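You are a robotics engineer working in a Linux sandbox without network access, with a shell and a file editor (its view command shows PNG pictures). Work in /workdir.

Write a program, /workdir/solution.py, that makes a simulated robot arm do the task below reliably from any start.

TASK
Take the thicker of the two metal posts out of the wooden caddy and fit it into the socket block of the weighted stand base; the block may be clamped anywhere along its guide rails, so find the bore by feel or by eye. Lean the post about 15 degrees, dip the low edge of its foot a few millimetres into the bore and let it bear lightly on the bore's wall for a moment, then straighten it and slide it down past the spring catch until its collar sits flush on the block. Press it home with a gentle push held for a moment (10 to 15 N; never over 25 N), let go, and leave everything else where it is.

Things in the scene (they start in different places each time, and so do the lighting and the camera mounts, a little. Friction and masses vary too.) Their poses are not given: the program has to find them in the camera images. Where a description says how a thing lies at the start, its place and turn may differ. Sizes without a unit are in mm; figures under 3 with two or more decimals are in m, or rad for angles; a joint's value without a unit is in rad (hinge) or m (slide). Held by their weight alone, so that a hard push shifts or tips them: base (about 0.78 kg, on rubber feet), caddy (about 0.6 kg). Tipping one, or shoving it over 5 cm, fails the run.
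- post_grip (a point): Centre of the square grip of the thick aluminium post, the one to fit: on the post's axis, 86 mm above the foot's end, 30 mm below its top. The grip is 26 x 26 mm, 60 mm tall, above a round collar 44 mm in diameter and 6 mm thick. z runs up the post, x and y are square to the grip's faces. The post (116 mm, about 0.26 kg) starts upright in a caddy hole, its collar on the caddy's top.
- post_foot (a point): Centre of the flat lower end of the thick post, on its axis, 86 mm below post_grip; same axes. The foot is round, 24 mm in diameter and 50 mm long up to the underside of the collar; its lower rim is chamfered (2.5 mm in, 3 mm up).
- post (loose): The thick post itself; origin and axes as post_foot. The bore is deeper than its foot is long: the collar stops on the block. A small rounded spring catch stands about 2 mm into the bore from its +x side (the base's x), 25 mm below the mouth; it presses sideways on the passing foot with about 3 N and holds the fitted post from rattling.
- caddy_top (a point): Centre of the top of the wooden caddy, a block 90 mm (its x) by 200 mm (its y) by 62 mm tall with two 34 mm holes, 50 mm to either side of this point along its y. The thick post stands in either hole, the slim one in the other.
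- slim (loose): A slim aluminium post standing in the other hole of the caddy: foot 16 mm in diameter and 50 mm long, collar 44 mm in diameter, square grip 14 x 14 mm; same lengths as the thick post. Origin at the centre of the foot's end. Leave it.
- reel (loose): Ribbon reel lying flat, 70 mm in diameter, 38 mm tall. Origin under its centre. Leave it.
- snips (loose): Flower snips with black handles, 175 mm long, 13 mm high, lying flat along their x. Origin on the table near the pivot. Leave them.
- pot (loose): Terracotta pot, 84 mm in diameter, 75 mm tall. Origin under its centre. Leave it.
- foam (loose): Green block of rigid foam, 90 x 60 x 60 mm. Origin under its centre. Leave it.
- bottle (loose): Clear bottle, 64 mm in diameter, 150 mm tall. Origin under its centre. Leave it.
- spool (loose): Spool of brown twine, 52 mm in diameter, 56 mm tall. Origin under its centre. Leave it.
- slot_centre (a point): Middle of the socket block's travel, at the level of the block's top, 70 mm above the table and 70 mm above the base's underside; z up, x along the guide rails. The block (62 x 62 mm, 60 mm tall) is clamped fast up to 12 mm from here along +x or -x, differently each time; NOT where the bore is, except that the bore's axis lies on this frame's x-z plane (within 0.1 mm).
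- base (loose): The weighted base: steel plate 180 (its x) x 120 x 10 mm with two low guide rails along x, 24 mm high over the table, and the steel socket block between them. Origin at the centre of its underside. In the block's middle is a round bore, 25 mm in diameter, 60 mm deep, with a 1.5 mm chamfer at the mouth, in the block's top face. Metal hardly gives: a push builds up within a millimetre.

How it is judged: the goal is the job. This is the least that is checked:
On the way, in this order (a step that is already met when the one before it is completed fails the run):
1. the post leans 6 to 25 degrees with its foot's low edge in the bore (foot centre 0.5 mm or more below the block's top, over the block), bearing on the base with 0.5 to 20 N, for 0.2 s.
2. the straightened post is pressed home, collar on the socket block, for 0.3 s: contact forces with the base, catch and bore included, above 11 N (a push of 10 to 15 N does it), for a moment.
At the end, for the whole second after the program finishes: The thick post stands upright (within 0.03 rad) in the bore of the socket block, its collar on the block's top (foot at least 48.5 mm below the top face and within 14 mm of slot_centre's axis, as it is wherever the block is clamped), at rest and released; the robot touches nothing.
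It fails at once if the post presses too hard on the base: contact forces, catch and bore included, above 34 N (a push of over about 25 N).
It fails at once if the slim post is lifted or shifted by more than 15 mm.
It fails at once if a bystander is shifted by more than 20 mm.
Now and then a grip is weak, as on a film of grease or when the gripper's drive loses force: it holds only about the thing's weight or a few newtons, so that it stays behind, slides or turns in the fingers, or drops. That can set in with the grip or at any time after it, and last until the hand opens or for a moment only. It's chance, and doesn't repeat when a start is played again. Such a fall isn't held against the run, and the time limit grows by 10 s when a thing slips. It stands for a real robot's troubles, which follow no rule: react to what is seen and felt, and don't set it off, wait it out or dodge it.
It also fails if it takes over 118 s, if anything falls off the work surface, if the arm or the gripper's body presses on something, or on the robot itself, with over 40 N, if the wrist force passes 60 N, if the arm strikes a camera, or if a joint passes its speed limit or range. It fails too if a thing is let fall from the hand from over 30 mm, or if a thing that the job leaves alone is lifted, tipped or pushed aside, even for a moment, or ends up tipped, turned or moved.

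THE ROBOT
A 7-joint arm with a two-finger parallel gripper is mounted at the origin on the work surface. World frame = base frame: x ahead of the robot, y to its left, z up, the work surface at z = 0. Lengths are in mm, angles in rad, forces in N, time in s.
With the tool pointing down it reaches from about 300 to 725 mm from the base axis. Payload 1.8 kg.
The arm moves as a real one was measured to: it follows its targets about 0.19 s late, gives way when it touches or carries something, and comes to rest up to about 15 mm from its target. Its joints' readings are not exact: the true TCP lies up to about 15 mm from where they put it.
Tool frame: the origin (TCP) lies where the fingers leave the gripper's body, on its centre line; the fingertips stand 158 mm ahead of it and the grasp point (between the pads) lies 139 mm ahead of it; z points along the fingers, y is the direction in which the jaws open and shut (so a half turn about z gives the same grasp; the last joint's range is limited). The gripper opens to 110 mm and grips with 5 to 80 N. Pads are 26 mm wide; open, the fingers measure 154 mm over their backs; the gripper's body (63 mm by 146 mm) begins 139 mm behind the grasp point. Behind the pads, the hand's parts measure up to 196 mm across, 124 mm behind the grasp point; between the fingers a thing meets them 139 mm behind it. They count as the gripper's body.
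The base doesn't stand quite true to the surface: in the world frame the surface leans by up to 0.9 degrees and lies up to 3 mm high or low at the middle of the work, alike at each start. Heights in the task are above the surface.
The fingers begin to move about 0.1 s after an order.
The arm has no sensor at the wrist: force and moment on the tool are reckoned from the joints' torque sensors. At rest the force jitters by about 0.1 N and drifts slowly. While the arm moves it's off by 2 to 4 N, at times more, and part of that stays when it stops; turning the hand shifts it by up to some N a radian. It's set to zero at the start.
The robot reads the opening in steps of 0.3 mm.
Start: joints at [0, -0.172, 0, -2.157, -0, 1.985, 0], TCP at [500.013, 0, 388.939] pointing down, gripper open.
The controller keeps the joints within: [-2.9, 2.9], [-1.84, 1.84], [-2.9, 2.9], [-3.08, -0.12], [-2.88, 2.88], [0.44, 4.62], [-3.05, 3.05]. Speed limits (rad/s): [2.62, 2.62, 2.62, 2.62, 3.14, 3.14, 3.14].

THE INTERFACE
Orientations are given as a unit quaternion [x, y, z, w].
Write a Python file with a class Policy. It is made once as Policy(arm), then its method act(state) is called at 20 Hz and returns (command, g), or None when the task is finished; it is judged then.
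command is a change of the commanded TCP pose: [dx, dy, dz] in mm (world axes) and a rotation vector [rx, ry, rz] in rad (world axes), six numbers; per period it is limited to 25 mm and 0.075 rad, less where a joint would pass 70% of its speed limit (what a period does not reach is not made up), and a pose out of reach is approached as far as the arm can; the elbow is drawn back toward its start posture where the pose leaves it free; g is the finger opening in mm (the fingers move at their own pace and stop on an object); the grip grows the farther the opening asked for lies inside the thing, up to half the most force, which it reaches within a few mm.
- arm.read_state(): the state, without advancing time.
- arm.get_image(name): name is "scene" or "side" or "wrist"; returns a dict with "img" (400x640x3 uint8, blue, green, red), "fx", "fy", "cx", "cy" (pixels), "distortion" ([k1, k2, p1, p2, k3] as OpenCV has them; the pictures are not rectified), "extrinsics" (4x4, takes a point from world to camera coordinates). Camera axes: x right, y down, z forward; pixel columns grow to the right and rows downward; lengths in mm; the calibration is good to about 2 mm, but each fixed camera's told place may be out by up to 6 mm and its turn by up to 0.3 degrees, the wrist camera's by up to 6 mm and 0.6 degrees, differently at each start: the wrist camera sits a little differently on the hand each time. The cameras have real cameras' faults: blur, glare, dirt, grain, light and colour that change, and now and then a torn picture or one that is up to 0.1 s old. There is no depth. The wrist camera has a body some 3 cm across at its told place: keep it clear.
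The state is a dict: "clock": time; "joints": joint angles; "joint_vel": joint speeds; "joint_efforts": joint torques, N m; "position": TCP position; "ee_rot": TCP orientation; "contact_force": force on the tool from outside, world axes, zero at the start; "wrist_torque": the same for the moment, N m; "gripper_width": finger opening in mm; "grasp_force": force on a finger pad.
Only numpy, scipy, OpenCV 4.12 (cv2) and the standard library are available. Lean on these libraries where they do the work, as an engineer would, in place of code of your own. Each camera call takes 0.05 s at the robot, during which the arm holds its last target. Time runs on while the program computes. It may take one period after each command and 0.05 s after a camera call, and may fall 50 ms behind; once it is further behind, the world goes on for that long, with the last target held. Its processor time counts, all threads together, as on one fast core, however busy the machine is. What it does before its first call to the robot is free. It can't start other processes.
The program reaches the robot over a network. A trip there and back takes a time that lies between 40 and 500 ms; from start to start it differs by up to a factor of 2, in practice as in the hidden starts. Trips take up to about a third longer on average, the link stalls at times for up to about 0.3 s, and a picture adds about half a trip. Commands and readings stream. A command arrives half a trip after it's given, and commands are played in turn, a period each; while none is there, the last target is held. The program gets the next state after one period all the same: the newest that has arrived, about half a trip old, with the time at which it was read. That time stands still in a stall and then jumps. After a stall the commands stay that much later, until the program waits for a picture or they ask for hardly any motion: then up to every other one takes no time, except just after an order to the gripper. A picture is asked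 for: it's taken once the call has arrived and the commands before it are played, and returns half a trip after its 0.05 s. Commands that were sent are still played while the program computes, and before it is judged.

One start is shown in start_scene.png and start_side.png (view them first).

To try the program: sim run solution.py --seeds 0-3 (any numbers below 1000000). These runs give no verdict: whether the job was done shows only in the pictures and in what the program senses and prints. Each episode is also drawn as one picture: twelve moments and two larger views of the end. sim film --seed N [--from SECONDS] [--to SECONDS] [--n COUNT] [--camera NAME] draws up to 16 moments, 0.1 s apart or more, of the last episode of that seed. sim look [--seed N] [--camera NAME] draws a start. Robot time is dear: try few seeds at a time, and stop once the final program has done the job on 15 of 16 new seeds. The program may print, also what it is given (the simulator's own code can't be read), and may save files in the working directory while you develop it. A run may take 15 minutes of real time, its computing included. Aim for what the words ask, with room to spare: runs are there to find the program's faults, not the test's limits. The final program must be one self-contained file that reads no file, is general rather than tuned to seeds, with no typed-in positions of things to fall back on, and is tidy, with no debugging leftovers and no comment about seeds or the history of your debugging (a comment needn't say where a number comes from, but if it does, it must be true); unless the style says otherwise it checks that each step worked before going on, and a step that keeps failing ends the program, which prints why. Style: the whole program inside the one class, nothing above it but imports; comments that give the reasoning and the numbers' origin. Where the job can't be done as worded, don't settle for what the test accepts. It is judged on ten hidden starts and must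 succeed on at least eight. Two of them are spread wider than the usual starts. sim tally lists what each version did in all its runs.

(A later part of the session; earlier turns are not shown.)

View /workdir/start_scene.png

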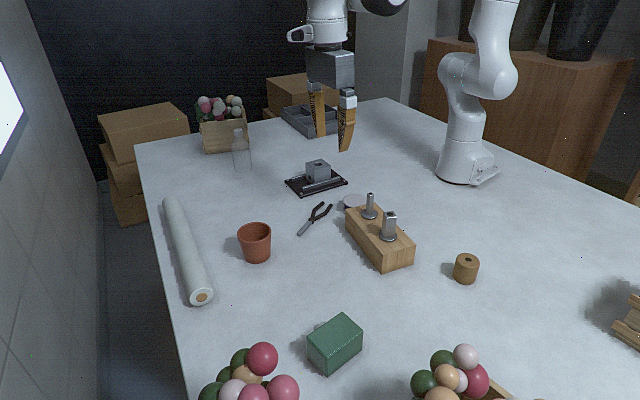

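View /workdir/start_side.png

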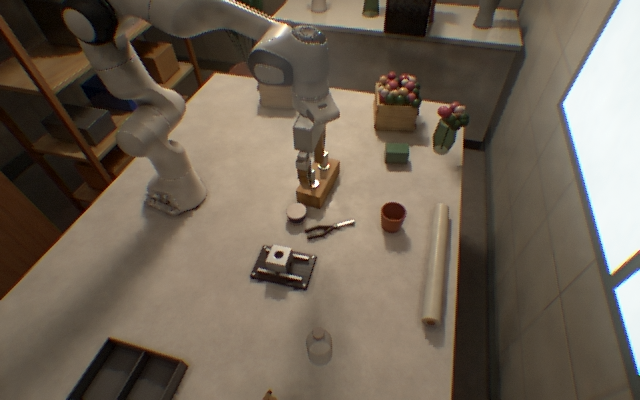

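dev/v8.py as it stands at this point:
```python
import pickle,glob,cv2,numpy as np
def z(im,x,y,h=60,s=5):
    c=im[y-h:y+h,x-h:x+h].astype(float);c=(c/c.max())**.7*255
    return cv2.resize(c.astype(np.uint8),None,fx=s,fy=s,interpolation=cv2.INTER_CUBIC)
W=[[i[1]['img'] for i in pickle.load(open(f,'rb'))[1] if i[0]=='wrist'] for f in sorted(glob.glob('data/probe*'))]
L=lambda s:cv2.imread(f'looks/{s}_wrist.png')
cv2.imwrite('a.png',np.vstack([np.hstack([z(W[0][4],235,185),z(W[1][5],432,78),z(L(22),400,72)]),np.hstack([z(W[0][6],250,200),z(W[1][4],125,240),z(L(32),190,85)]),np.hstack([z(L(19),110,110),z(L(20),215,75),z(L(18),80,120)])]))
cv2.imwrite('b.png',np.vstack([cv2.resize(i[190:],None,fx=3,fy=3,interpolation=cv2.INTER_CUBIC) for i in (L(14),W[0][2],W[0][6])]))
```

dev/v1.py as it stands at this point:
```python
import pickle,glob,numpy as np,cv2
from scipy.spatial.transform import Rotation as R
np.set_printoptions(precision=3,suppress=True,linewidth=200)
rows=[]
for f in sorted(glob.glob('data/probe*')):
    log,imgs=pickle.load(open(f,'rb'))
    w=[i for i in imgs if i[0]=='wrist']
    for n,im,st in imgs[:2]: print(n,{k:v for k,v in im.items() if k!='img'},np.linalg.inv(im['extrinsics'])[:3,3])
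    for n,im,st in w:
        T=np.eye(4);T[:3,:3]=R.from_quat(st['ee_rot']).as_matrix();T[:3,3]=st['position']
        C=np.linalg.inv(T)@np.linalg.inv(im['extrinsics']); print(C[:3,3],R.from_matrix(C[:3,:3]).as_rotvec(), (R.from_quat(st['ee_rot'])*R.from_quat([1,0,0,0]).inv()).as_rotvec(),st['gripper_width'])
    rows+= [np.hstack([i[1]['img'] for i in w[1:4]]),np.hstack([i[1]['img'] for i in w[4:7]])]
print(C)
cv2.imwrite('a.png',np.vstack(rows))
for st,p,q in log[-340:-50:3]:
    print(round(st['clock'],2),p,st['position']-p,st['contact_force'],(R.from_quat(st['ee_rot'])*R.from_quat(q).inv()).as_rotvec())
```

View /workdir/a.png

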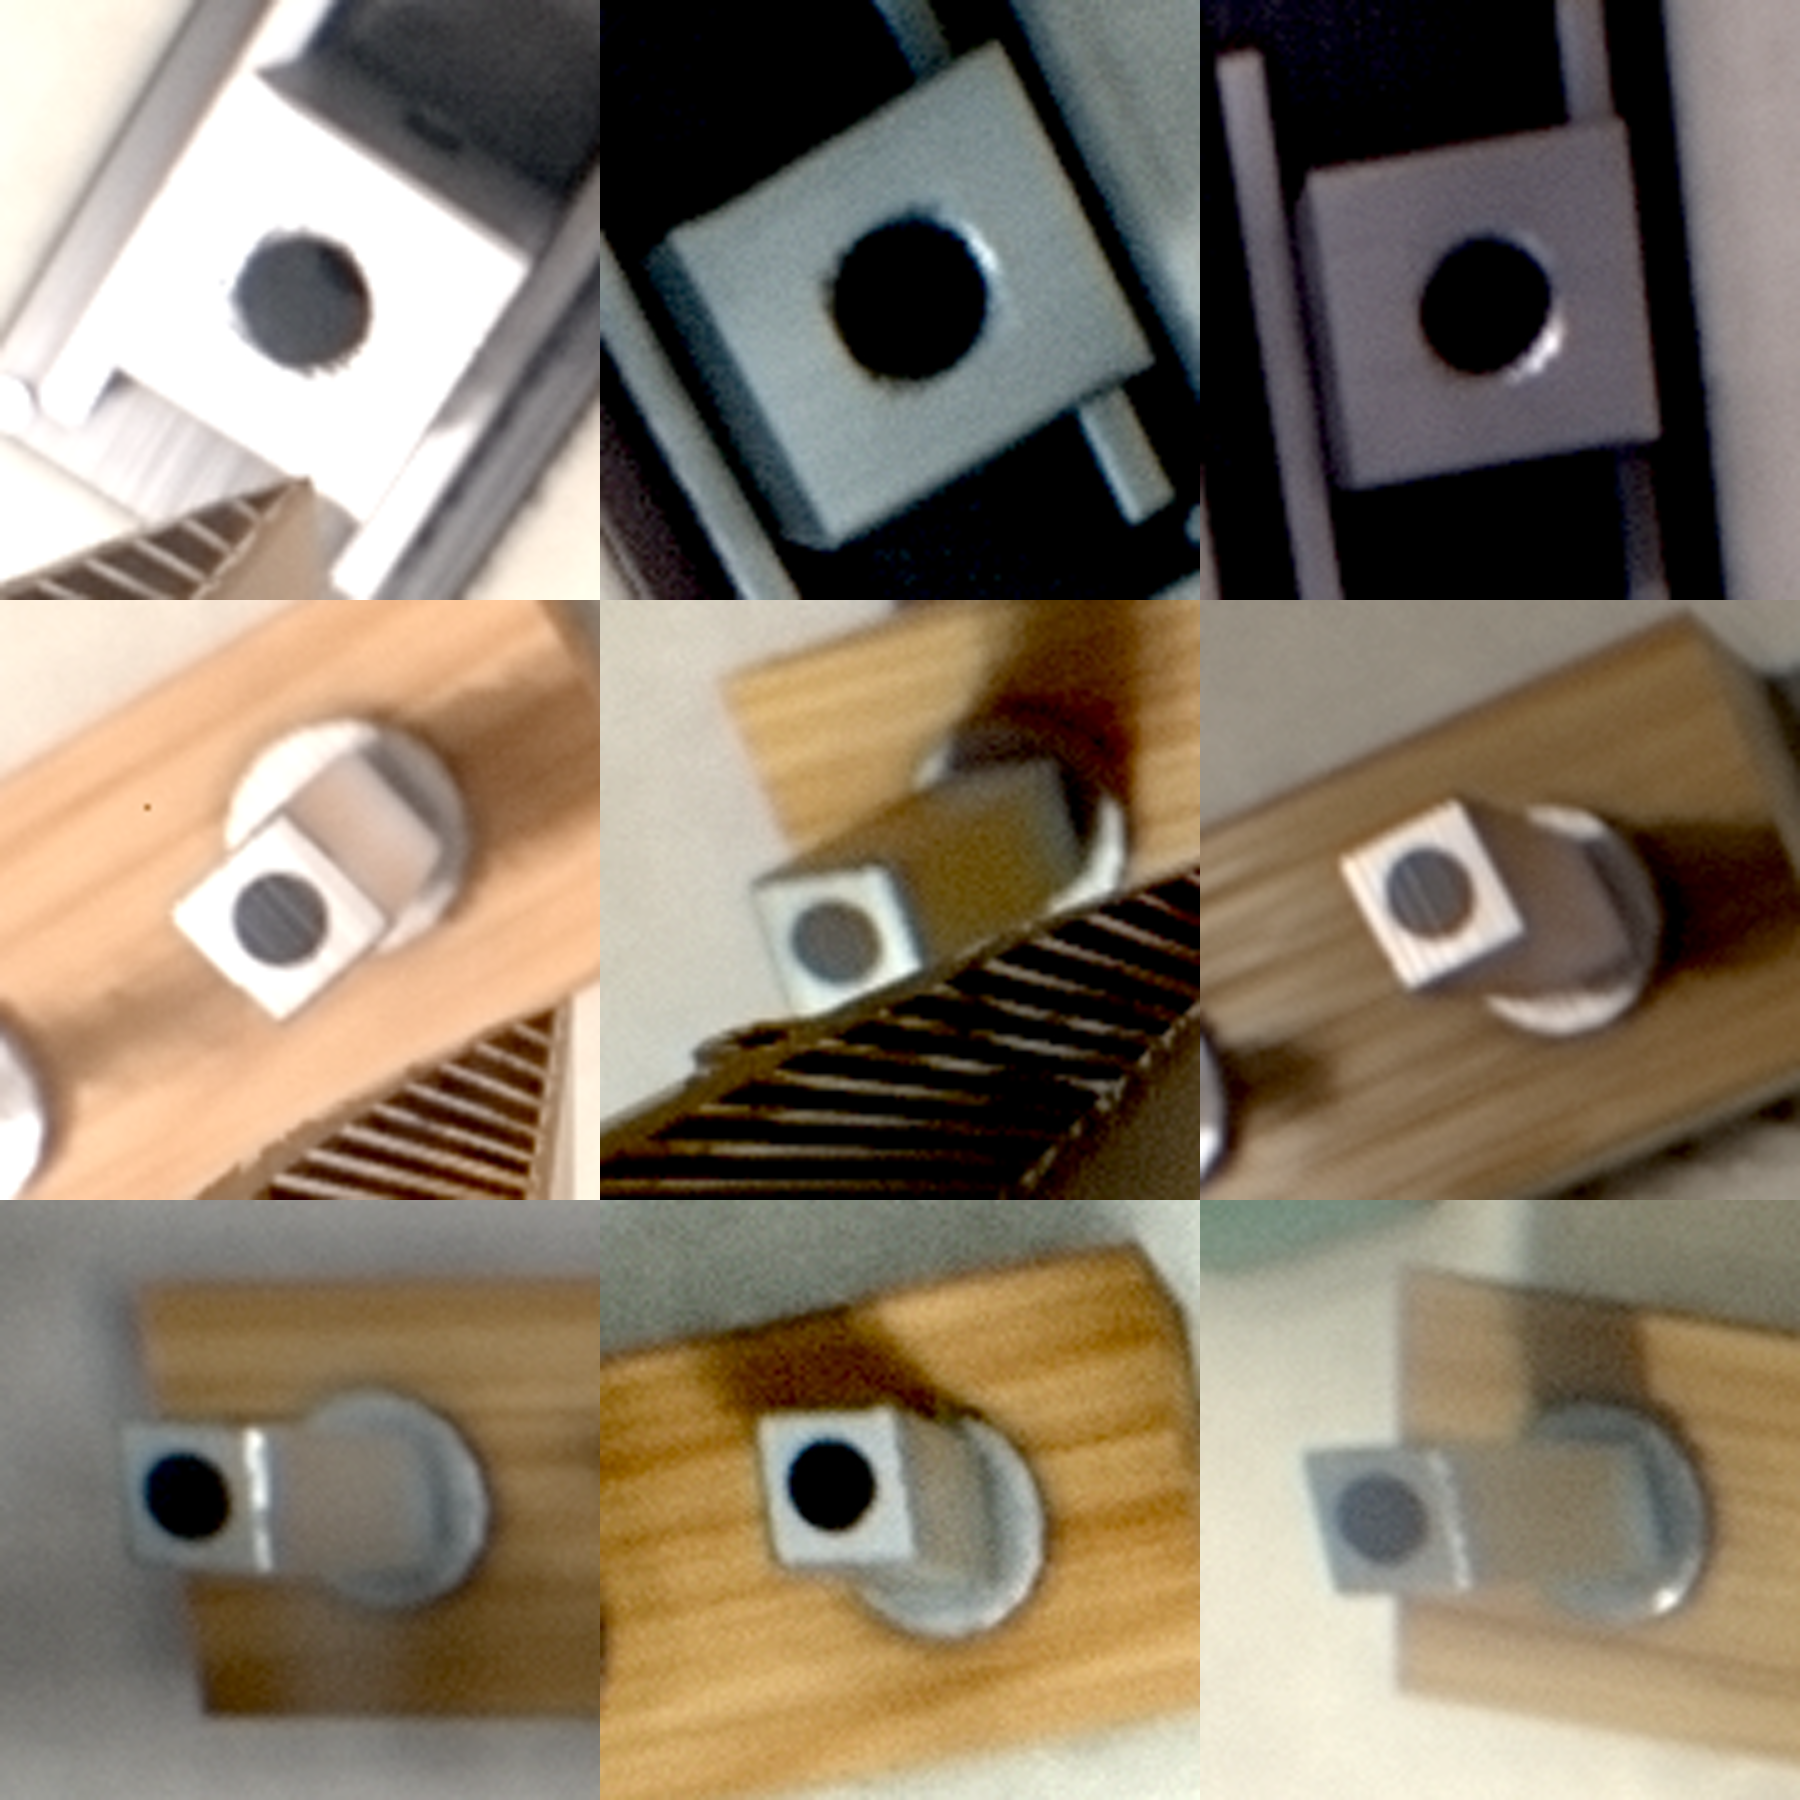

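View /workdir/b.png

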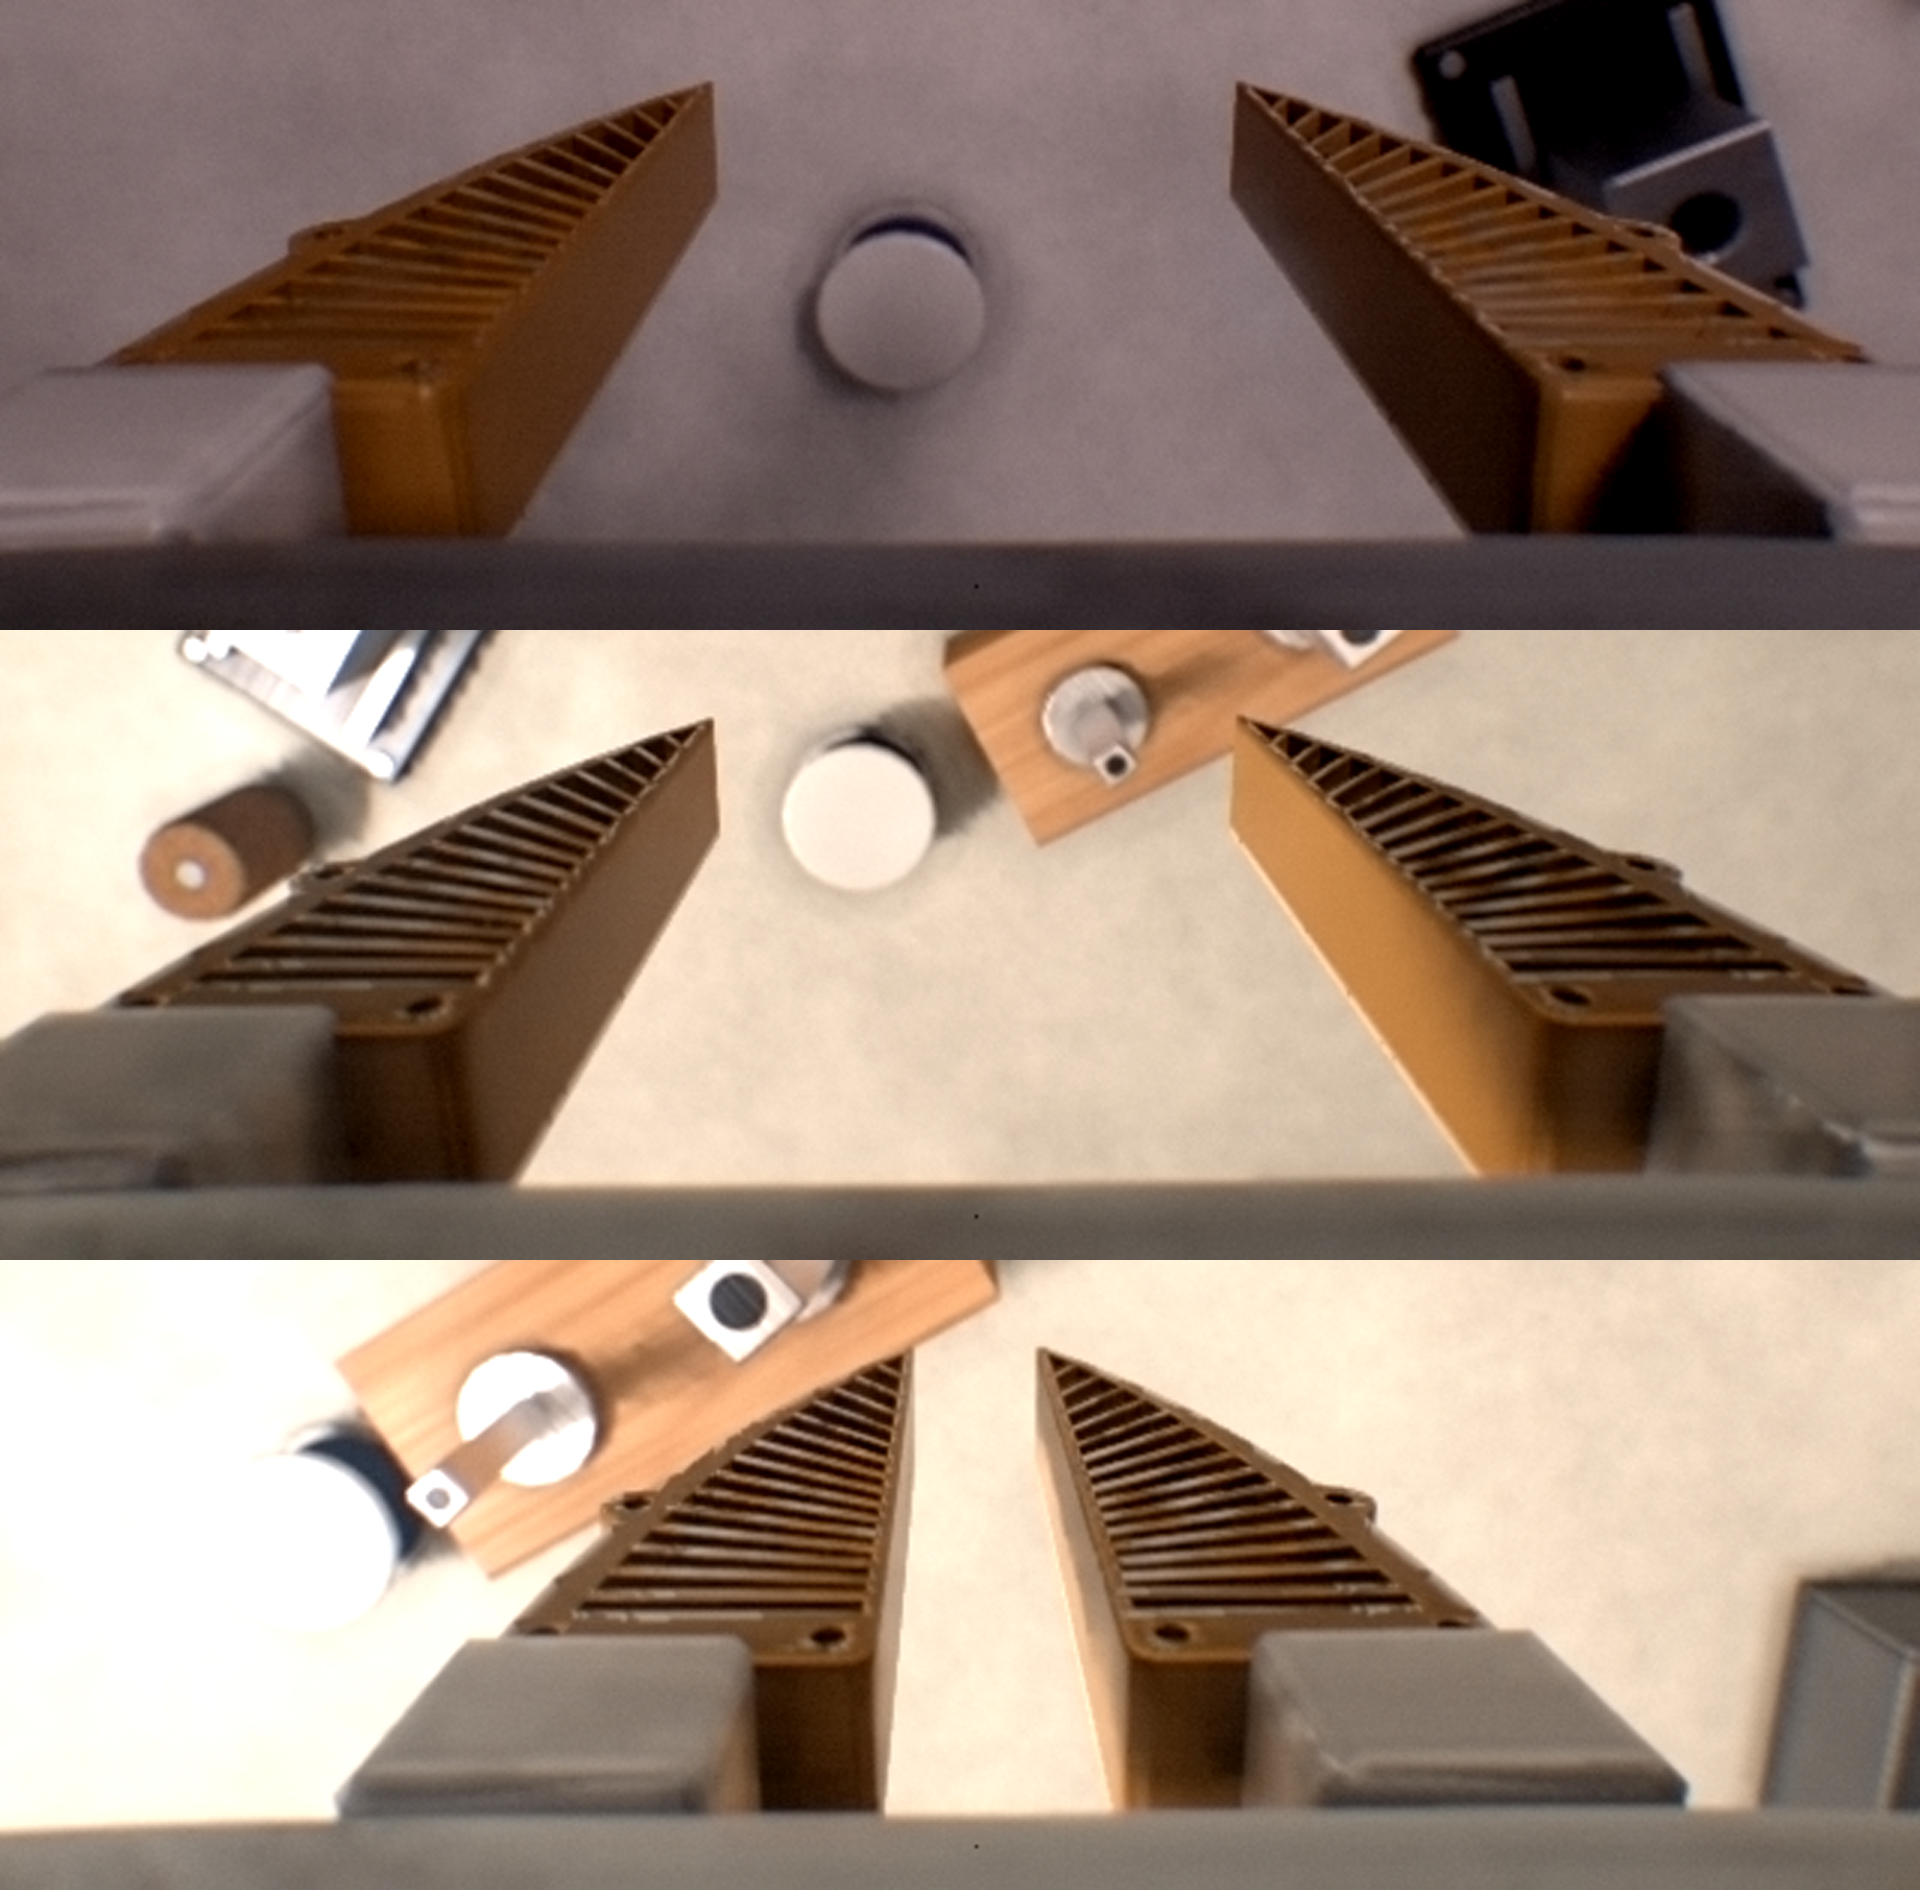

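```bash
cd /workdir; cat > dev/vision_part.py <<'E'
    # ------------------------------------------------------------------ geometry

    @staticmethod
    def pose(position=(0, 0, 0), rotvec=(0, 0, 0)):
        matrix = np.eye(4)
        matrix[:3, :3] = cv2.Rodrigues(np.array(rotvec, float))[0]
        matrix[:3, 3] = position
        return matrix

    @staticmethod
    def apply(matrix, points):
        return np.asarray(points, float) @ matrix[:3, :3].T + matrix[:3, 3]

    @staticmethod
    def difference(to, start):
        """Shift and rotation vector, world axes, that take one pose to another."""
        turn = Rotation.from_matrix(to[:3, :3] @ start[:3, :3].T).as_rotvec()
        return np.r_[to[:3, 3] - start[:3, 3], turn]

    def shifted(self, matrix, step):
        """The inverse of difference()."""
        moved = self.pose(rotvec=step[3:]) @ matrix
        moved[:3, 3] = matrix[:3, 3] + step[:3]
        return moved

    @staticmethod
    def heading(matrix):
        return np.arctan2(matrix[1, 0], matrix[0, 0])

    # An edge model is an array of rows (x, y, z, direction along the edge).

    @staticmethod
    def line(start, end, spacing=2.0):
        start, span = np.array(start, float), np.subtract(end, start)
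        length = np.linalg.norm(span)
        count = max(int(length / spacing), 2)
        along = (np.arange(count)[:, None] + 0.5) / count
        return np.c_[start + along * span, np.tile(span / length, (count, 1))]

    def rectangle(self, size_x, size_y, z, spacing=2.0):
        corners = [(sx * size_x / 2, sy * size_y / 2, z)
                   for sx, sy in ((1, -1), (1, 1), (-1, 1), (-1, -1), (1, -1))]
        return np.vstack([self.line(a, b, spacing) for a, b in zip(corners, corners[1:])])

    @staticmethod
    def circle(radius, z, y=0.0, count=40):
        angle = np.arange(count) * 2 * np.pi / count
        cos, sin, zero = np.cos(angle), np.sin(angle), np.zeros(count)
        return np.c_[radius * cos, radius * sin + y, zero + z, -sin, cos, zero]

    # -------------------------------------------------------------------- vision

    def make_view(self, shot, on_hand):
        smooth = cv2.GaussianBlur(shot["img"].astype(np.float32), (0, 0), 0.8)
        view = SimpleNamespace(
            focal=np.array([shot["fx"], shot["fy"]]), centre=np.array([shot["cx"], shot["cy"]]),
            distortion=np.asarray(shot["distortion"]), from_world=np.asarray(shot["extrinsics"]),
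            # Logarithms make contrast independent of exposure; the offset tames dark grain.
            log=np.log(smooth + 0.12 * smooth.mean() + 2),
            slope=[cv2.Sobel(smooth, -1, *axis, scale=1 / 8) for axis in ((1, 0), (0, 1))],
            free=np.ones(smooth.shape[:2], np.uint8))
        if on_hand:
            view.hand = inv(view.from_world) @ self.told_mount
            view.from_world = self.mount @ inv(view.hand)
            view.width = self.state["gripper_width"]
            for side in (-1, 1):
                self.hide(view, self.mount, self.finger_corners(side, view.width))
            view.free[self.BODY_ROW:] = 0
        return view

    @staticmethod
    def project(view, points):
        """Pixels of points in camera coordinates (cv2.projectPoints is slow on whole grids)."""
        flat = points[..., :2] / np.maximum(points[..., 2:], 1)
        x, y = flat[..., :1], flat[..., 1:]
        r2 = np.minimum(x * x + y * y, 2)
        k1, k2, p1, p2, k3 = view.distortion
        gain = 1 + r2 * (k1 + r2 * (k2 + r2 * k3)) + 2 * p1 * y + 2 * p2 * x
        return (flat * gain + r2 * [p2, p1]) * view.focal + view.centre

    def outline(self, view, to_camera, corners):
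        pixels = self.project(view, self.apply(to_camera, corners))
        return cv2.convexHull(np.rint(pixels).astype(np.int32))

    def hide(self, view, to_camera, corners):
        """Mark a convex body, with a margin for blur, as blocking the view."""
        hull = self.outline(view, to_camera, corners)
        cv2.fillConvexPoly(view.free, hull, 0)
        cv2.polylines(view.free, [hull], True, 0, 7)

    def finger_corners(self, side, width):
        return [(x, side * (width / 2 + y), z) for x in (-self.PAD, self.PAD)
                for y, z in ((0, self.TIP), (0, 20), (self.TAPER * (self.TIP - 20), 20))]

    def match(self, view, layers, xs, ys, yaws):
        """Score of a level object at every (yaw, y, x), by the directions of its edges.

        Each layer is (cue, edges at one height). The picture is redrawn as seen from straight
        above at that height, so that the search is a correlation. Cue "edge" accepts any
        contrast, "dark" wants the inside darker, "wood" wants it redder than the outside.
        """
        step = xs[1] - xs[0]
        score = 0
        for cue, edges in layers:
            half = int(np.hypot(edges[:, 0], edges[:, 1]).max() / step) + 2
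            x, y = np.meshgrid(*(a[0] + step * np.arange(-half, len(a) + half) for a in (xs, ys)))
            plane = np.dstack([x, y, np.full_like(x, edges[0, 2])])
            pixels = self.project(view, self.apply(view.from_world, plane)).astype(np.float32)
            top = cv2.remap(view.log, pixels, None, cv2.INTER_LINEAR, None, cv2.BORDER_REPLICATE)
            free = cv2.remap(view.free, pixels, None, cv2.INTER_NEAREST)
            if not free.any():
                score = score + np.zeros((len(yaws), len(ys), len(xs)))
                continue
            if cue != "edge":
                top = top.mean(2) if cue == "dark" else top[..., 0] - top[..., 2]
            slope = np.atleast_3d(cv2.Sobel(top, -1, 1, 0) + 1j * cv2.Sobel(top, -1, 0, 1))
            energy = (abs(slope) ** 2).sum(2)
            scale = energy + 0.5 * cv2.blur(energy, (7, 7)) + 4 * np.median(energy[free > 0]) + 1e-4
            # Squaring a complex slope doubles its angle, which drops the contrast's sign.
            power = 2 if cue == "edge" else 1
            field = (slope ** power).sum(2) * free / scale ** (power / 2)

            turn = np.exp(1j * np.asarray(yaws))[:, None]
            spots = (edges[:, 0] + 1j * edges[:, 1]) * turn / step
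            outward = (edges[:, 4] - 1j * edges[:, 3]) * turn
            kernel = np.zeros((len(yaws), 2 * half + 1, 2 * half + 1), np.complex64)
            cells = [half - np.rint(part).astype(int) for part in (spots.imag, spots.real)]
            np.add.at(kernel, (np.arange(len(yaws))[:, None], *cells), outward.conj() ** power)
            hits = fftconvolve(field[None].astype(np.complex64), kernel, "valid", axes=(1, 2))
            score = score + hits.real / len(edges)
        return score / len(layers)

    def search(self, views, layers, around, reach, step, yaws):
        """Best level pose within reach of a point, and its score from 0 to 1."""
        xs, ys = (c + np.arange(-reach, reach + step, step) for c in around[:2])
        score = np.mean([self.match(view, layers, xs, ys, yaws) for view in views], axis=0)
        k, j, i = np.unravel_index(score.argmax(), score.shape)
        return self.pose((xs[i], ys[j], 0), (0, 0, yaws[k])), score.max()

    def find_edges(self, view, to_camera, edges, reach):
        """For each model point: the nearest strong edge across it, its normal and a weight."""
        pixels = self.project(view, self.apply(to_camera, edges[:, :3]))
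        along = self.project(view, self.apply(to_camera, edges[:, :3] + edges[:, 3:])) - pixels
        normal = along[:, ::-1] * [1, -1] / (np.linalg.norm(along, axis=1, keepdims=True) + 1e-9)
        offsets = np.arange(-reach - 1, reach + 1.01, 0.25)
        probes = (pixels[:, None] + offsets[:, None] * normal[:, None]).astype(np.float32)
        slope = sum(cv2.remap(view.slope[a], probes, None, cv2.INTER_CUBIC) * normal[:, a, None, None]
                    for a in (0, 1))
        strength = np.linalg.norm(ndimage.uniform_filter1d(slope, 3, axis=0), axis=2)
        peaks = strength * (strength == ndimage.maximum_filter1d(strength, 5, axis=1))
        peaks[:, [0, -1]] = 0
        best = (peaks * np.exp(-0.5 * (offsets / reach) ** 2)).argmax(1)
        peak = peaks[np.arange(len(best)), best]
        grain = 3 * np.median(np.linalg.norm(view.slope[0][::4, ::4], axis=2)) + 0.3
        return pixels + offsets[best, None] * normal, normal, peak ** 2 / (peak ** 2 + grain ** 2)

    def fit(self, sights, start, sigma, reaches=(4, 2.5, 1.5)):
        """Refine a pose until its edges lie on those seen, held near start by sigma (own axes).

        sights(pose) lists (view, matrix from the pose's parent frame to the camera, visible
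        edges). Returns the pose and the share of the edges that the pictures bear out.
        """
        x = np.zeros(6)

        def place(x):
            return start @ self.pose(x[:3] * sigma[:3], x[3:] * sigma[3:])

        def misses(x, found):
            placed = place(x)
            return np.concatenate([
                ((self.project(view, self.apply(frame @ placed, edges[:, :3])) - seen) * normal).sum(1)
                for view, frame, edges, seen, normal, _ in found])

        for reach in reaches:
            found = [(view, frame, edges, *self.find_edges(view, frame @ place(x), edges, reach))
                     for view, frame, edges in sights(place(x)) if len(edges) > 5]
            if not found:
                return start, 0.0
            weight = np.concatenate([item[-1] for item in found])

            def residuals(x):
                miss = misses(x, found)
                # Far misses are other things' edges: their pull fades (Geman-McClure).
                return np.r_[weight * miss / np.sqrt(1 + (2 * miss / reach) ** 2), x]

            x = least_squares(residuals, x, method="lm", ftol=1e-3, max_nfev=60).x
        return place(x), float(np.mean(weight * (abs(misses(x, found)) < 1)))

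    def visible(self, view, to_camera, edges):
        pixels = self.project(view, self.apply(to_camera, edges[:, :3])).astype(np.float32)
        return edges[cv2.remap(view.free, pixels[None], None, cv2.INTER_NEAREST)[0] > 0]
E
cat > dev/fing.py <<'E'
import pickle,glob,sys,time,cv2,numpy as np
from numpy.linalg import inv
from types import SimpleNamespace
from scipy.spatial.transform import Rotation
from scipy import ndimage
from scipy.optimize import least_squares
from scipy.signal import fftconvolve
np.set_printoptions(precision=2,suppress=True,linewidth=200)
exec('class P:\n    PAD=12.5;TIP=158;TAPER=.3;BODY_ROW=340\n'+open('dev/vision_part.py').read())
p=P();n,im,st=pickle.load(open(sorted(glob.glob('data/probe*'))[0],'rb'))[1][2]
H=np.eye(4);H[:3,:3]=Rotation.from_quat(st['ee_rot']).as_matrix();H[:3,3]=st['position']
p.told_mount=p.mount=M=im['extrinsics']@H;p.state=st
def model(s,w=110.4):
    E=[]
    for sd in(-1,1):
        E+=[p.line((s[0],sd*w/2,158),(-s[0],sd*w/2,158),1),p.line((-s[0],sd*w/2,158),(-s[1],sd*w/2,80),2),p.line((s[0],sd*(w/2+s[4]),158),(s[2],sd*(w/2+s[3]),100),1.5)]
    E=np.vstack(E);return np.c_[p.apply(M,E[:,:3]),E[:,3:]@M[:3,:3].T]
s=np.array([12,12,12,14,0.3])
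V=[p.make_view(dict(im,img=cv2.imread(f'looks/{k}_wrist.png')),True) for k in range(10,34)]
sig=np.array([3.5]*3+[.006]*3)
def init(v,E):
    px=p.project(v,E[:,:3]);best=(-1,)
    t=p.project(v,E[:,:3]+E[:,3:])-px;nn=t[:,::-1]*[1,-1]/np.linalg.norm(t,axis=1,keepdims=True)
    g=np.array(np.meshgrid(np.arange(-9,9.1,1),np.arange(-9,9.1,1),np.arange(-6,6.1,3))).reshape(3,-1).T
    u=p.project(v,E[None,:,:3]+g[:,None]).astype(np.float32)
    sl=sum(cv2.remap(v.slope[a],u,None,cv2.INTER_LINEAR)*nn[None,:,a,None] for a in(0,1))
    return p.pose(g[np.sqrt(np.linalg.norm(sl,axis=2)).sum(1).argmax()])
E=model(s);T=[init(v,E) for v in V]
for it in range(4):
    E=model(s);F=[p.find_edges(v,t,E,5 if it<2 else 2.5) for v,t in zip(V,T)]
    x0=np.r_[s,np.concatenate([p.difference(t,np.eye(4)) for t in T])]
    def res(x):
        E=model0(x[:5]);o=[]
        for i,(v,(seen,nn,w)) in enumerate(zip(V,F)):
            y=x[5+6*i:11+6*i];m=((p.project(v,p.apply(p.pose(y[:3],y[3:]),E))-seen)*nn).sum(1);o+=[w*m/np.sqrt(1+m*m),y/sig]
        return np.concatenate(o)
    B=np.array([(model(s+np.eye(5)[k]*.01)[:,:3]-E[:,:3])/.01 if len(model(s+np.eye(5)[k]*.01))==len(E) else (E[:,:3]-model(s-np.eye(5)[k]*.01)[:,:3])/.01 for k in range(5)]);s0=s.copy()
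    model0=lambda q:E[:,:3]+np.tensordot(q-s0,B,1)
    r=least_squares(res,x0,x_scale='jac',max_nfev=15);s=r.x[:5];Y=r.x[5:].reshape(-1,6);T=[p.pose(y[:3],y[3:]) for y in Y];print(s,r.cost)
Y[:,3:]*=57.3;print(Y,Y.mean(0),Y.std(0))
O=[]
for k in(0,4,11,14):
    I=cv2.resize(cv2.imread(f'looks/{k+10}_wrist.png'),None,fx=3,fy=3,interpolation=cv2.INTER_CUBIC);I=((I/I.max())**.6*255).astype(np.uint8)
    for u in p.project(V[k],p.apply(T[k],model(s)[:,:3])):cv2.circle(I,tuple(np.int32(u*3+1.5)),1,(0,255,0),-1)
    O.append(I[580:1080])
cv2.imwrite('a.png',np.vstack(O))
E
python3 dev/fing.py
```

View /workdir/a.png

```text
[13.23 13.44 13.73  7.67 -0.09] 677.8991745232906
[13.63 13.74  6.09 20.89 -1.06] 658.8779981891498
[13.09 13.25  2.41 28.2   0.67] 430.6811240304037
[12.9  13.06 -1.29 34.94  1.43] 423.2782319016195
[[-3.18  2.53  1.91 -0.06 -0.44 -0.34]
 [-0.19  2.97  1.36 -0.33  0.49  0.4 ]
 [-0.93 -0.86 -5.82 -0.09 -0.16  0.08]
 [ 1.8   1.28 -4.42  0.12  0.24  0.18]
 [ 1.01  2.32 -2.03 -0.21 -0.16 -0.02]
 [-6.1  -0.93 -5.22 -0.45 -0.1   0.05]
 [-2.09  3.37 -3.95 -0.2   0.18  0.36]
 [-1.13 -2.75 -6.42 -0.13 -0.03  0.26]
 [ 0.38  4.13 -4.63 -0.05 -0.07 -0.03]
 [-3.09  1.82 -1.17  0.16 -0.18  0.5 ]
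 [-0.33 -0.37 -4.02 -0.32 -0.09  0.09]
 [-0.46 -1.4  -3.02 -0.18  0.1   0.05]
 [ 0.92  2.5   0.68  0.32 -0.16  0.15]
 [-2.24  2.89 -5.68 -0.03  0.54 -0.26]
 [-3.5  -4.96 -0.59 -0.16 -0.54  0.02]
 [-3.66  3.16 -1.68  0.09 -0.33 -0.22]
 [-1.49  5.15 -2.14  0.05 -0.21 -0.06]
 [ 2.16 -0.42  0.35  0.04  0.29 -0.02]
 [-3.45 -2.4  -0.3   0.33  0.08 -0.34]
 [ 0.85  3.34 -3.27 -0.16 -0.34 -0.46]
 [ 0.09  2.9   1.31  0.08 -0.31 -0.15]
 [ 2.63 -2.65 -3.01  0.08  0.43  0.74]
 [-0.84  0.42 -4.15 -0.06 -0.27  0.2 ]
 [ 0.26 -4.89 -2.28  0.16 -0.28  0.1 ]] [-0.94  0.71 -2.43 -0.04 -0.06  0.05] [2.1  2.78 2.4  0.19 0.29 0.27]
```

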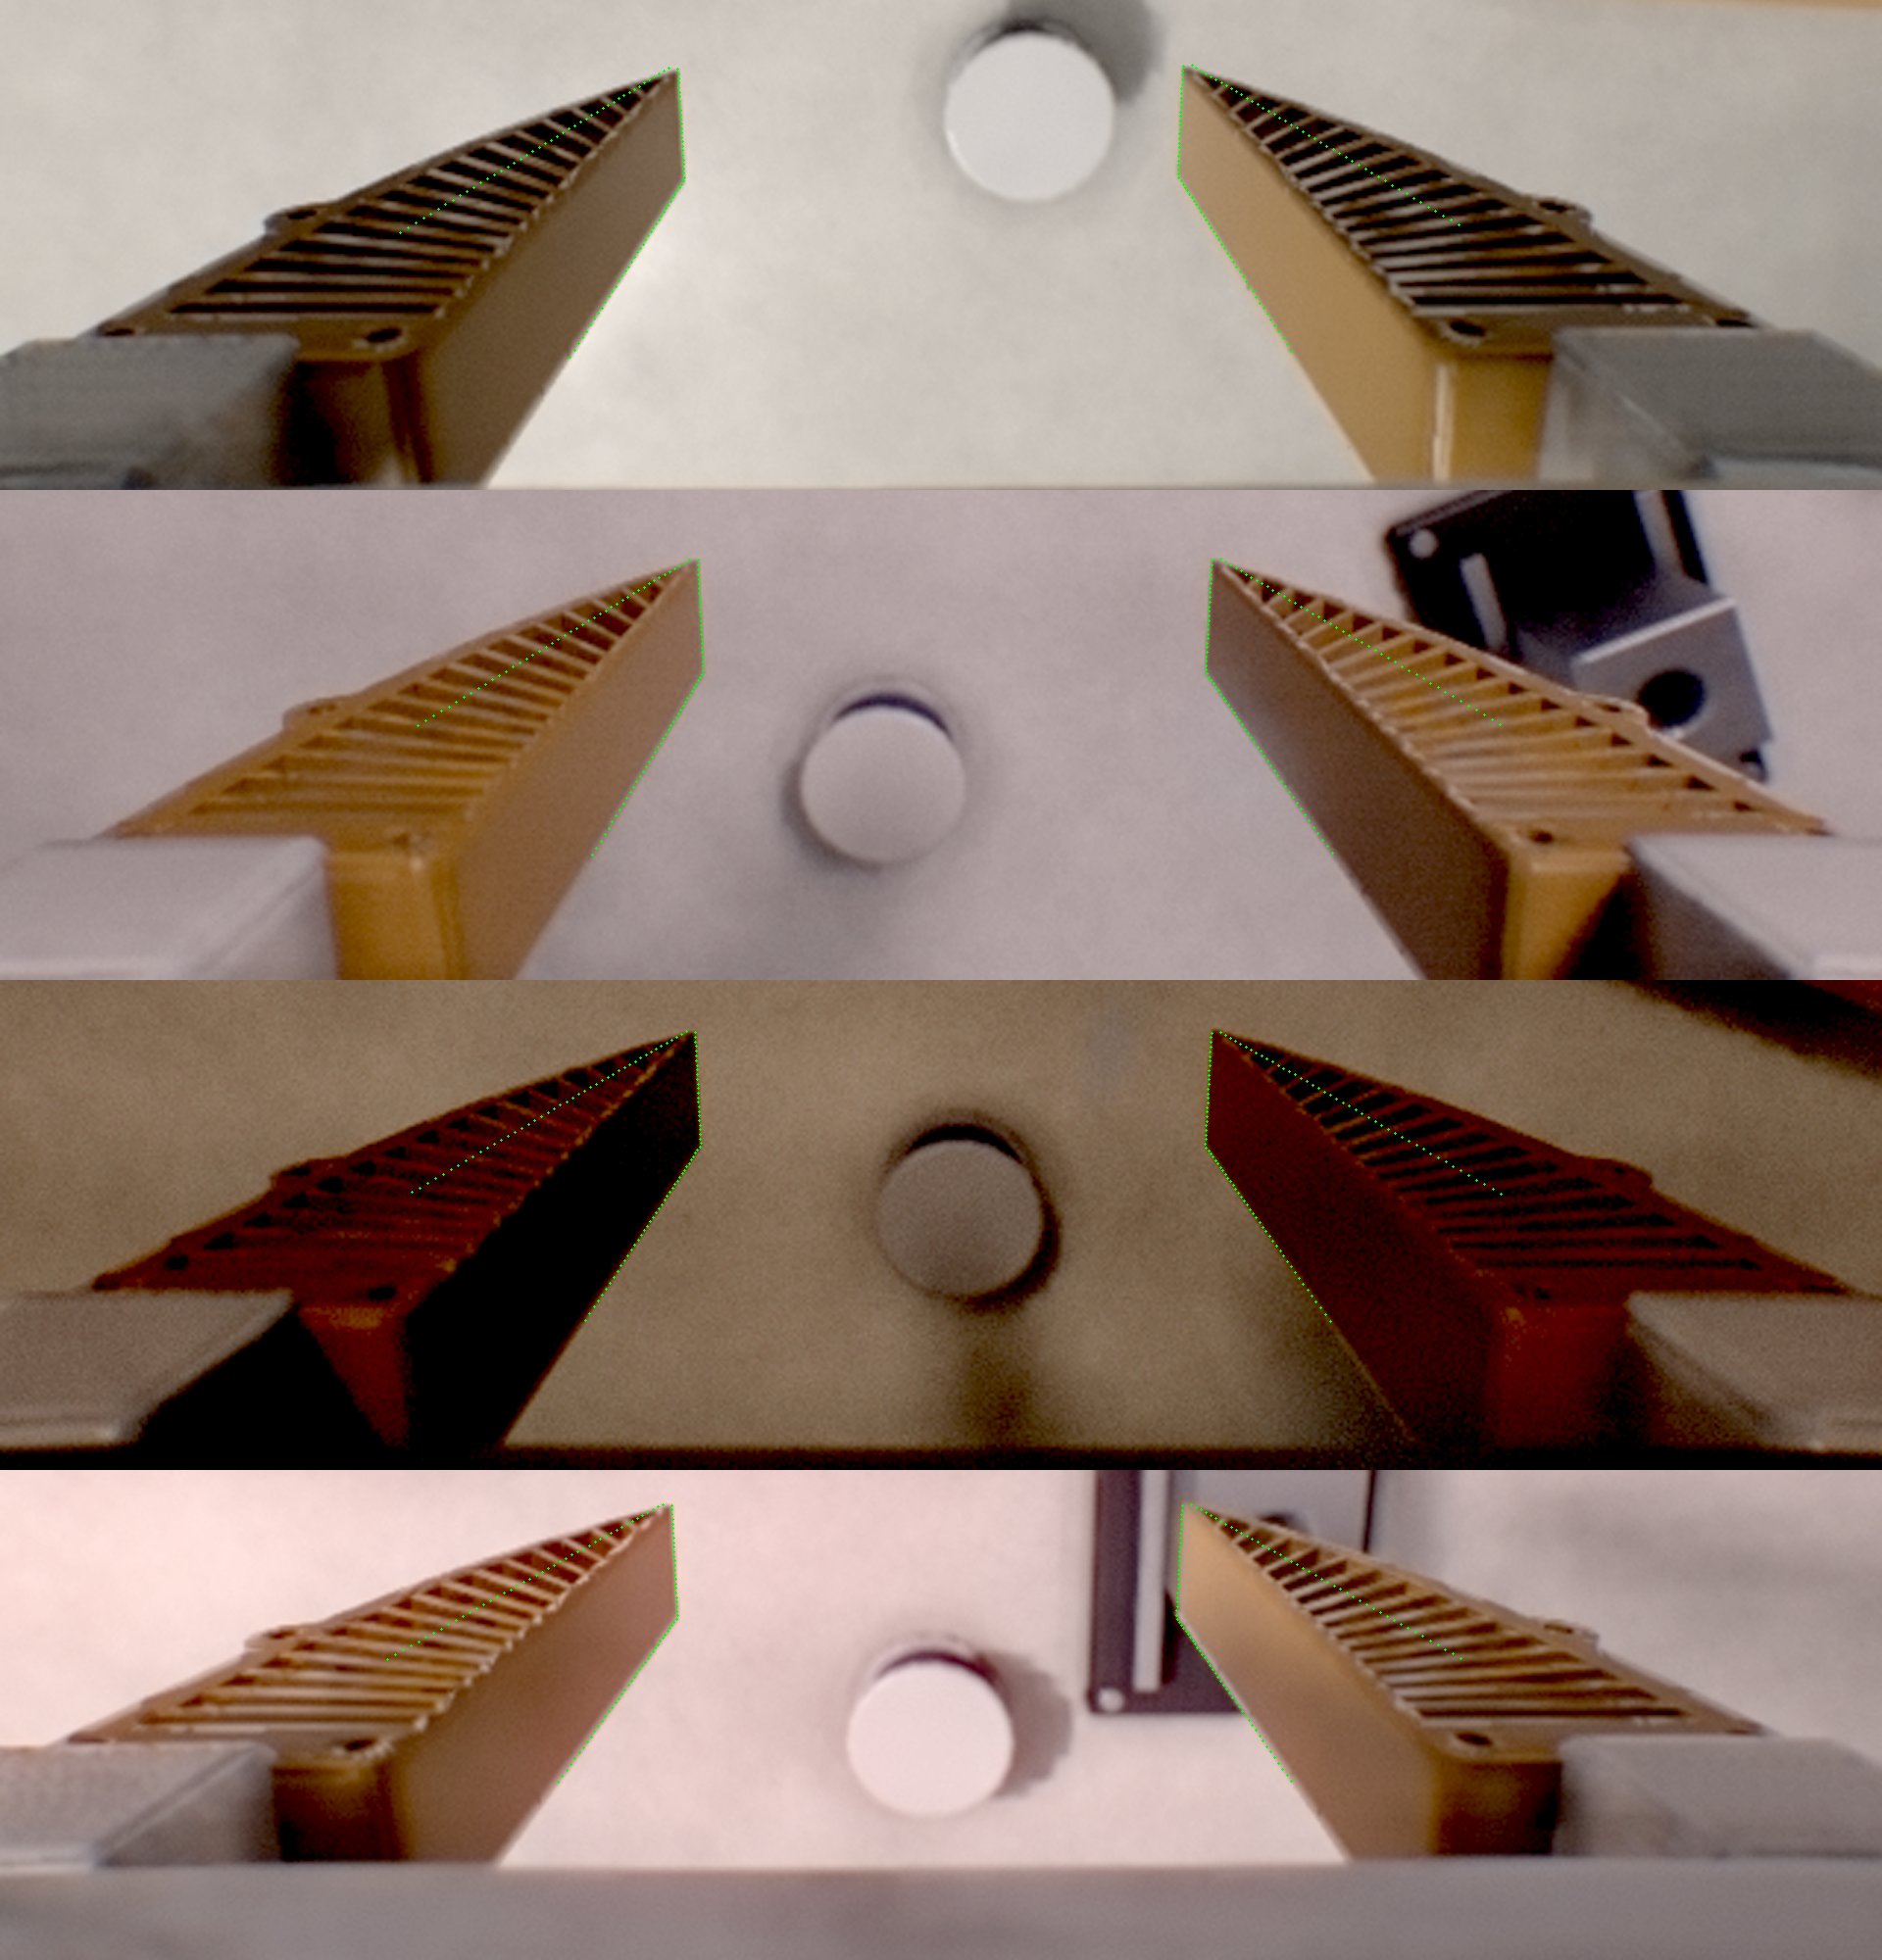

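```bash
cd /workdir; python3 - <<'E'
s=open('dev/fing.py').read()
s=s.replace("s=np.array([12,12,12,14,0.3])","s=np.array([0.3,13,13,22,0.5])")
s=s.replace("def model(s,w=110.4):\n","def model(s,w=110.4):\n    w=w+2*s[0];s=np.r_[13,s[1:]];s[2]=13\n")
s=s.replace("O=[]\n","""print(s)
for f in sorted(glob.glob('data/probe*')):
  W=[i for i in pickle.load(open(f,'rb'))[1] if i[0]=='wrist'];T0=None
  for n,im_,st in W:
    p.state=st;v=p.make_view(im_,True);E=model(s,st['gripper_width'])
    if T0 is None:T0=init(v,E)
    t,q=p.fit(lambda _:[(v,np.eye(4),E)],T0,sig);print(st['gripper_width'],p.difference(t,np.eye(4))*[1,1,1,57,57,57],round(q,2),p.apply(inv(M)@t@M,[0,0,158]))
O=[]
""")
s=s.replace("print(Y,Y.mean","print(Y.mean").replace("for k in(0,4,11,14)","for k in(0,11)")
open('dev/fing.py','w').write(s)
E
python3 dev/fing.py
```

View /workdir/a.png

```text
[      0.57      13.14 6008211.52      26.43      -0.44] 298.22872470828906
[ 5.92e-01  1.31e+01  2.27e+10  2.71e+01 -4.00e-01] 301.47512894206153
[ 5.98e-01  1.31e+01  5.44e+12  2.71e+01 -3.71e-01] 273.8467136956431
[ 6.00e-01  1.31e+01  8.56e+13  2.71e+01 -3.49e-01] 272.25149889149714
[-0.93  1.1  -0.19 -0.04 -0.05  0.05] [1.91 2.78 2.63 0.2  0.33 0.26]
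[ 6.00e-01  1.31e+01  8.56e+13  2.71e+01 -3.49e-01]
110.432 [ 2.6   4.38 -4.44 -0.04 -0.27  0.08] 0.88 [ -3.55   1.47 152.73]
109.888 [ 2.34  3.9  -2.78 -0.12 -0.31 -0.18] 0.84 [ -3.73   1.14 154.36]
109.888 [ 2.83  3.79 -2.56 -0.12 -0.42 -0.1 ] 0.88 [ -3.67   1.17 154.6 ]
109.888 [ 2.62  3.99 -2.99 -0.09 -0.35 -0.07] 0.8 [ -3.65   1.22 154.17]
109.888 [ 2.49  4.73 -4.68  0.07 -0.27  0.05] 0.73 [ -3.43   1.39 152.55]
109.888 [ 1.42  3.49 -4.11 -0.31 -0.07 -0.19] 0.87 [ -3.79   1.2  152.91]
26.112 [  3.24   3.55 -12.7    0.07  -0.38  -0.15] 0.71 [ -0.62   1.77 144.94]
0.544 [ 2.02  3.71 -5.49  0.01 -0.29 -0.09] 0.63 [ -2.49   0.86 151.89]
110.432 [-3.03  2.26  0.37 -0.25 -0.44 -0.18] 0.92 [ -3.28  -4.76 157.63]
109.888 [-3.11  2.4   0.25 -0.15 -0.42 -0.21] 0.96 [ -2.99  -4.75 157.59]
109.888 [-3.18  2.08  0.34 -0.27 -0.41 -0.2 ] 0.98 [ -3.16  -4.75 157.6 ]
109.888 [-3.5   2.71  0.27 -0.1  -0.34 -0.21] 0.88 [ -3.08  -4.81 157.62]
109.888 [-2.75  3.42  0.05  0.06 -0.53 -0.23] 0.93 [ -3.11  -4.82 157.44]
109.888 [-3.7   1.98 -0.47 -0.35 -0.34 -0.37] 0.88 [ -3.21  -4.94 156.74]
26.112 [-4.01  2.95 10.06 -0.08 -0.25 -0.21] 0.96 [ -5.23  -4.96 167.17]
0.544 [-4.54  2.6  -0.22 -0.09  0.12  0.12] 0.54 [ -2.86  -4.08 157.15]
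```

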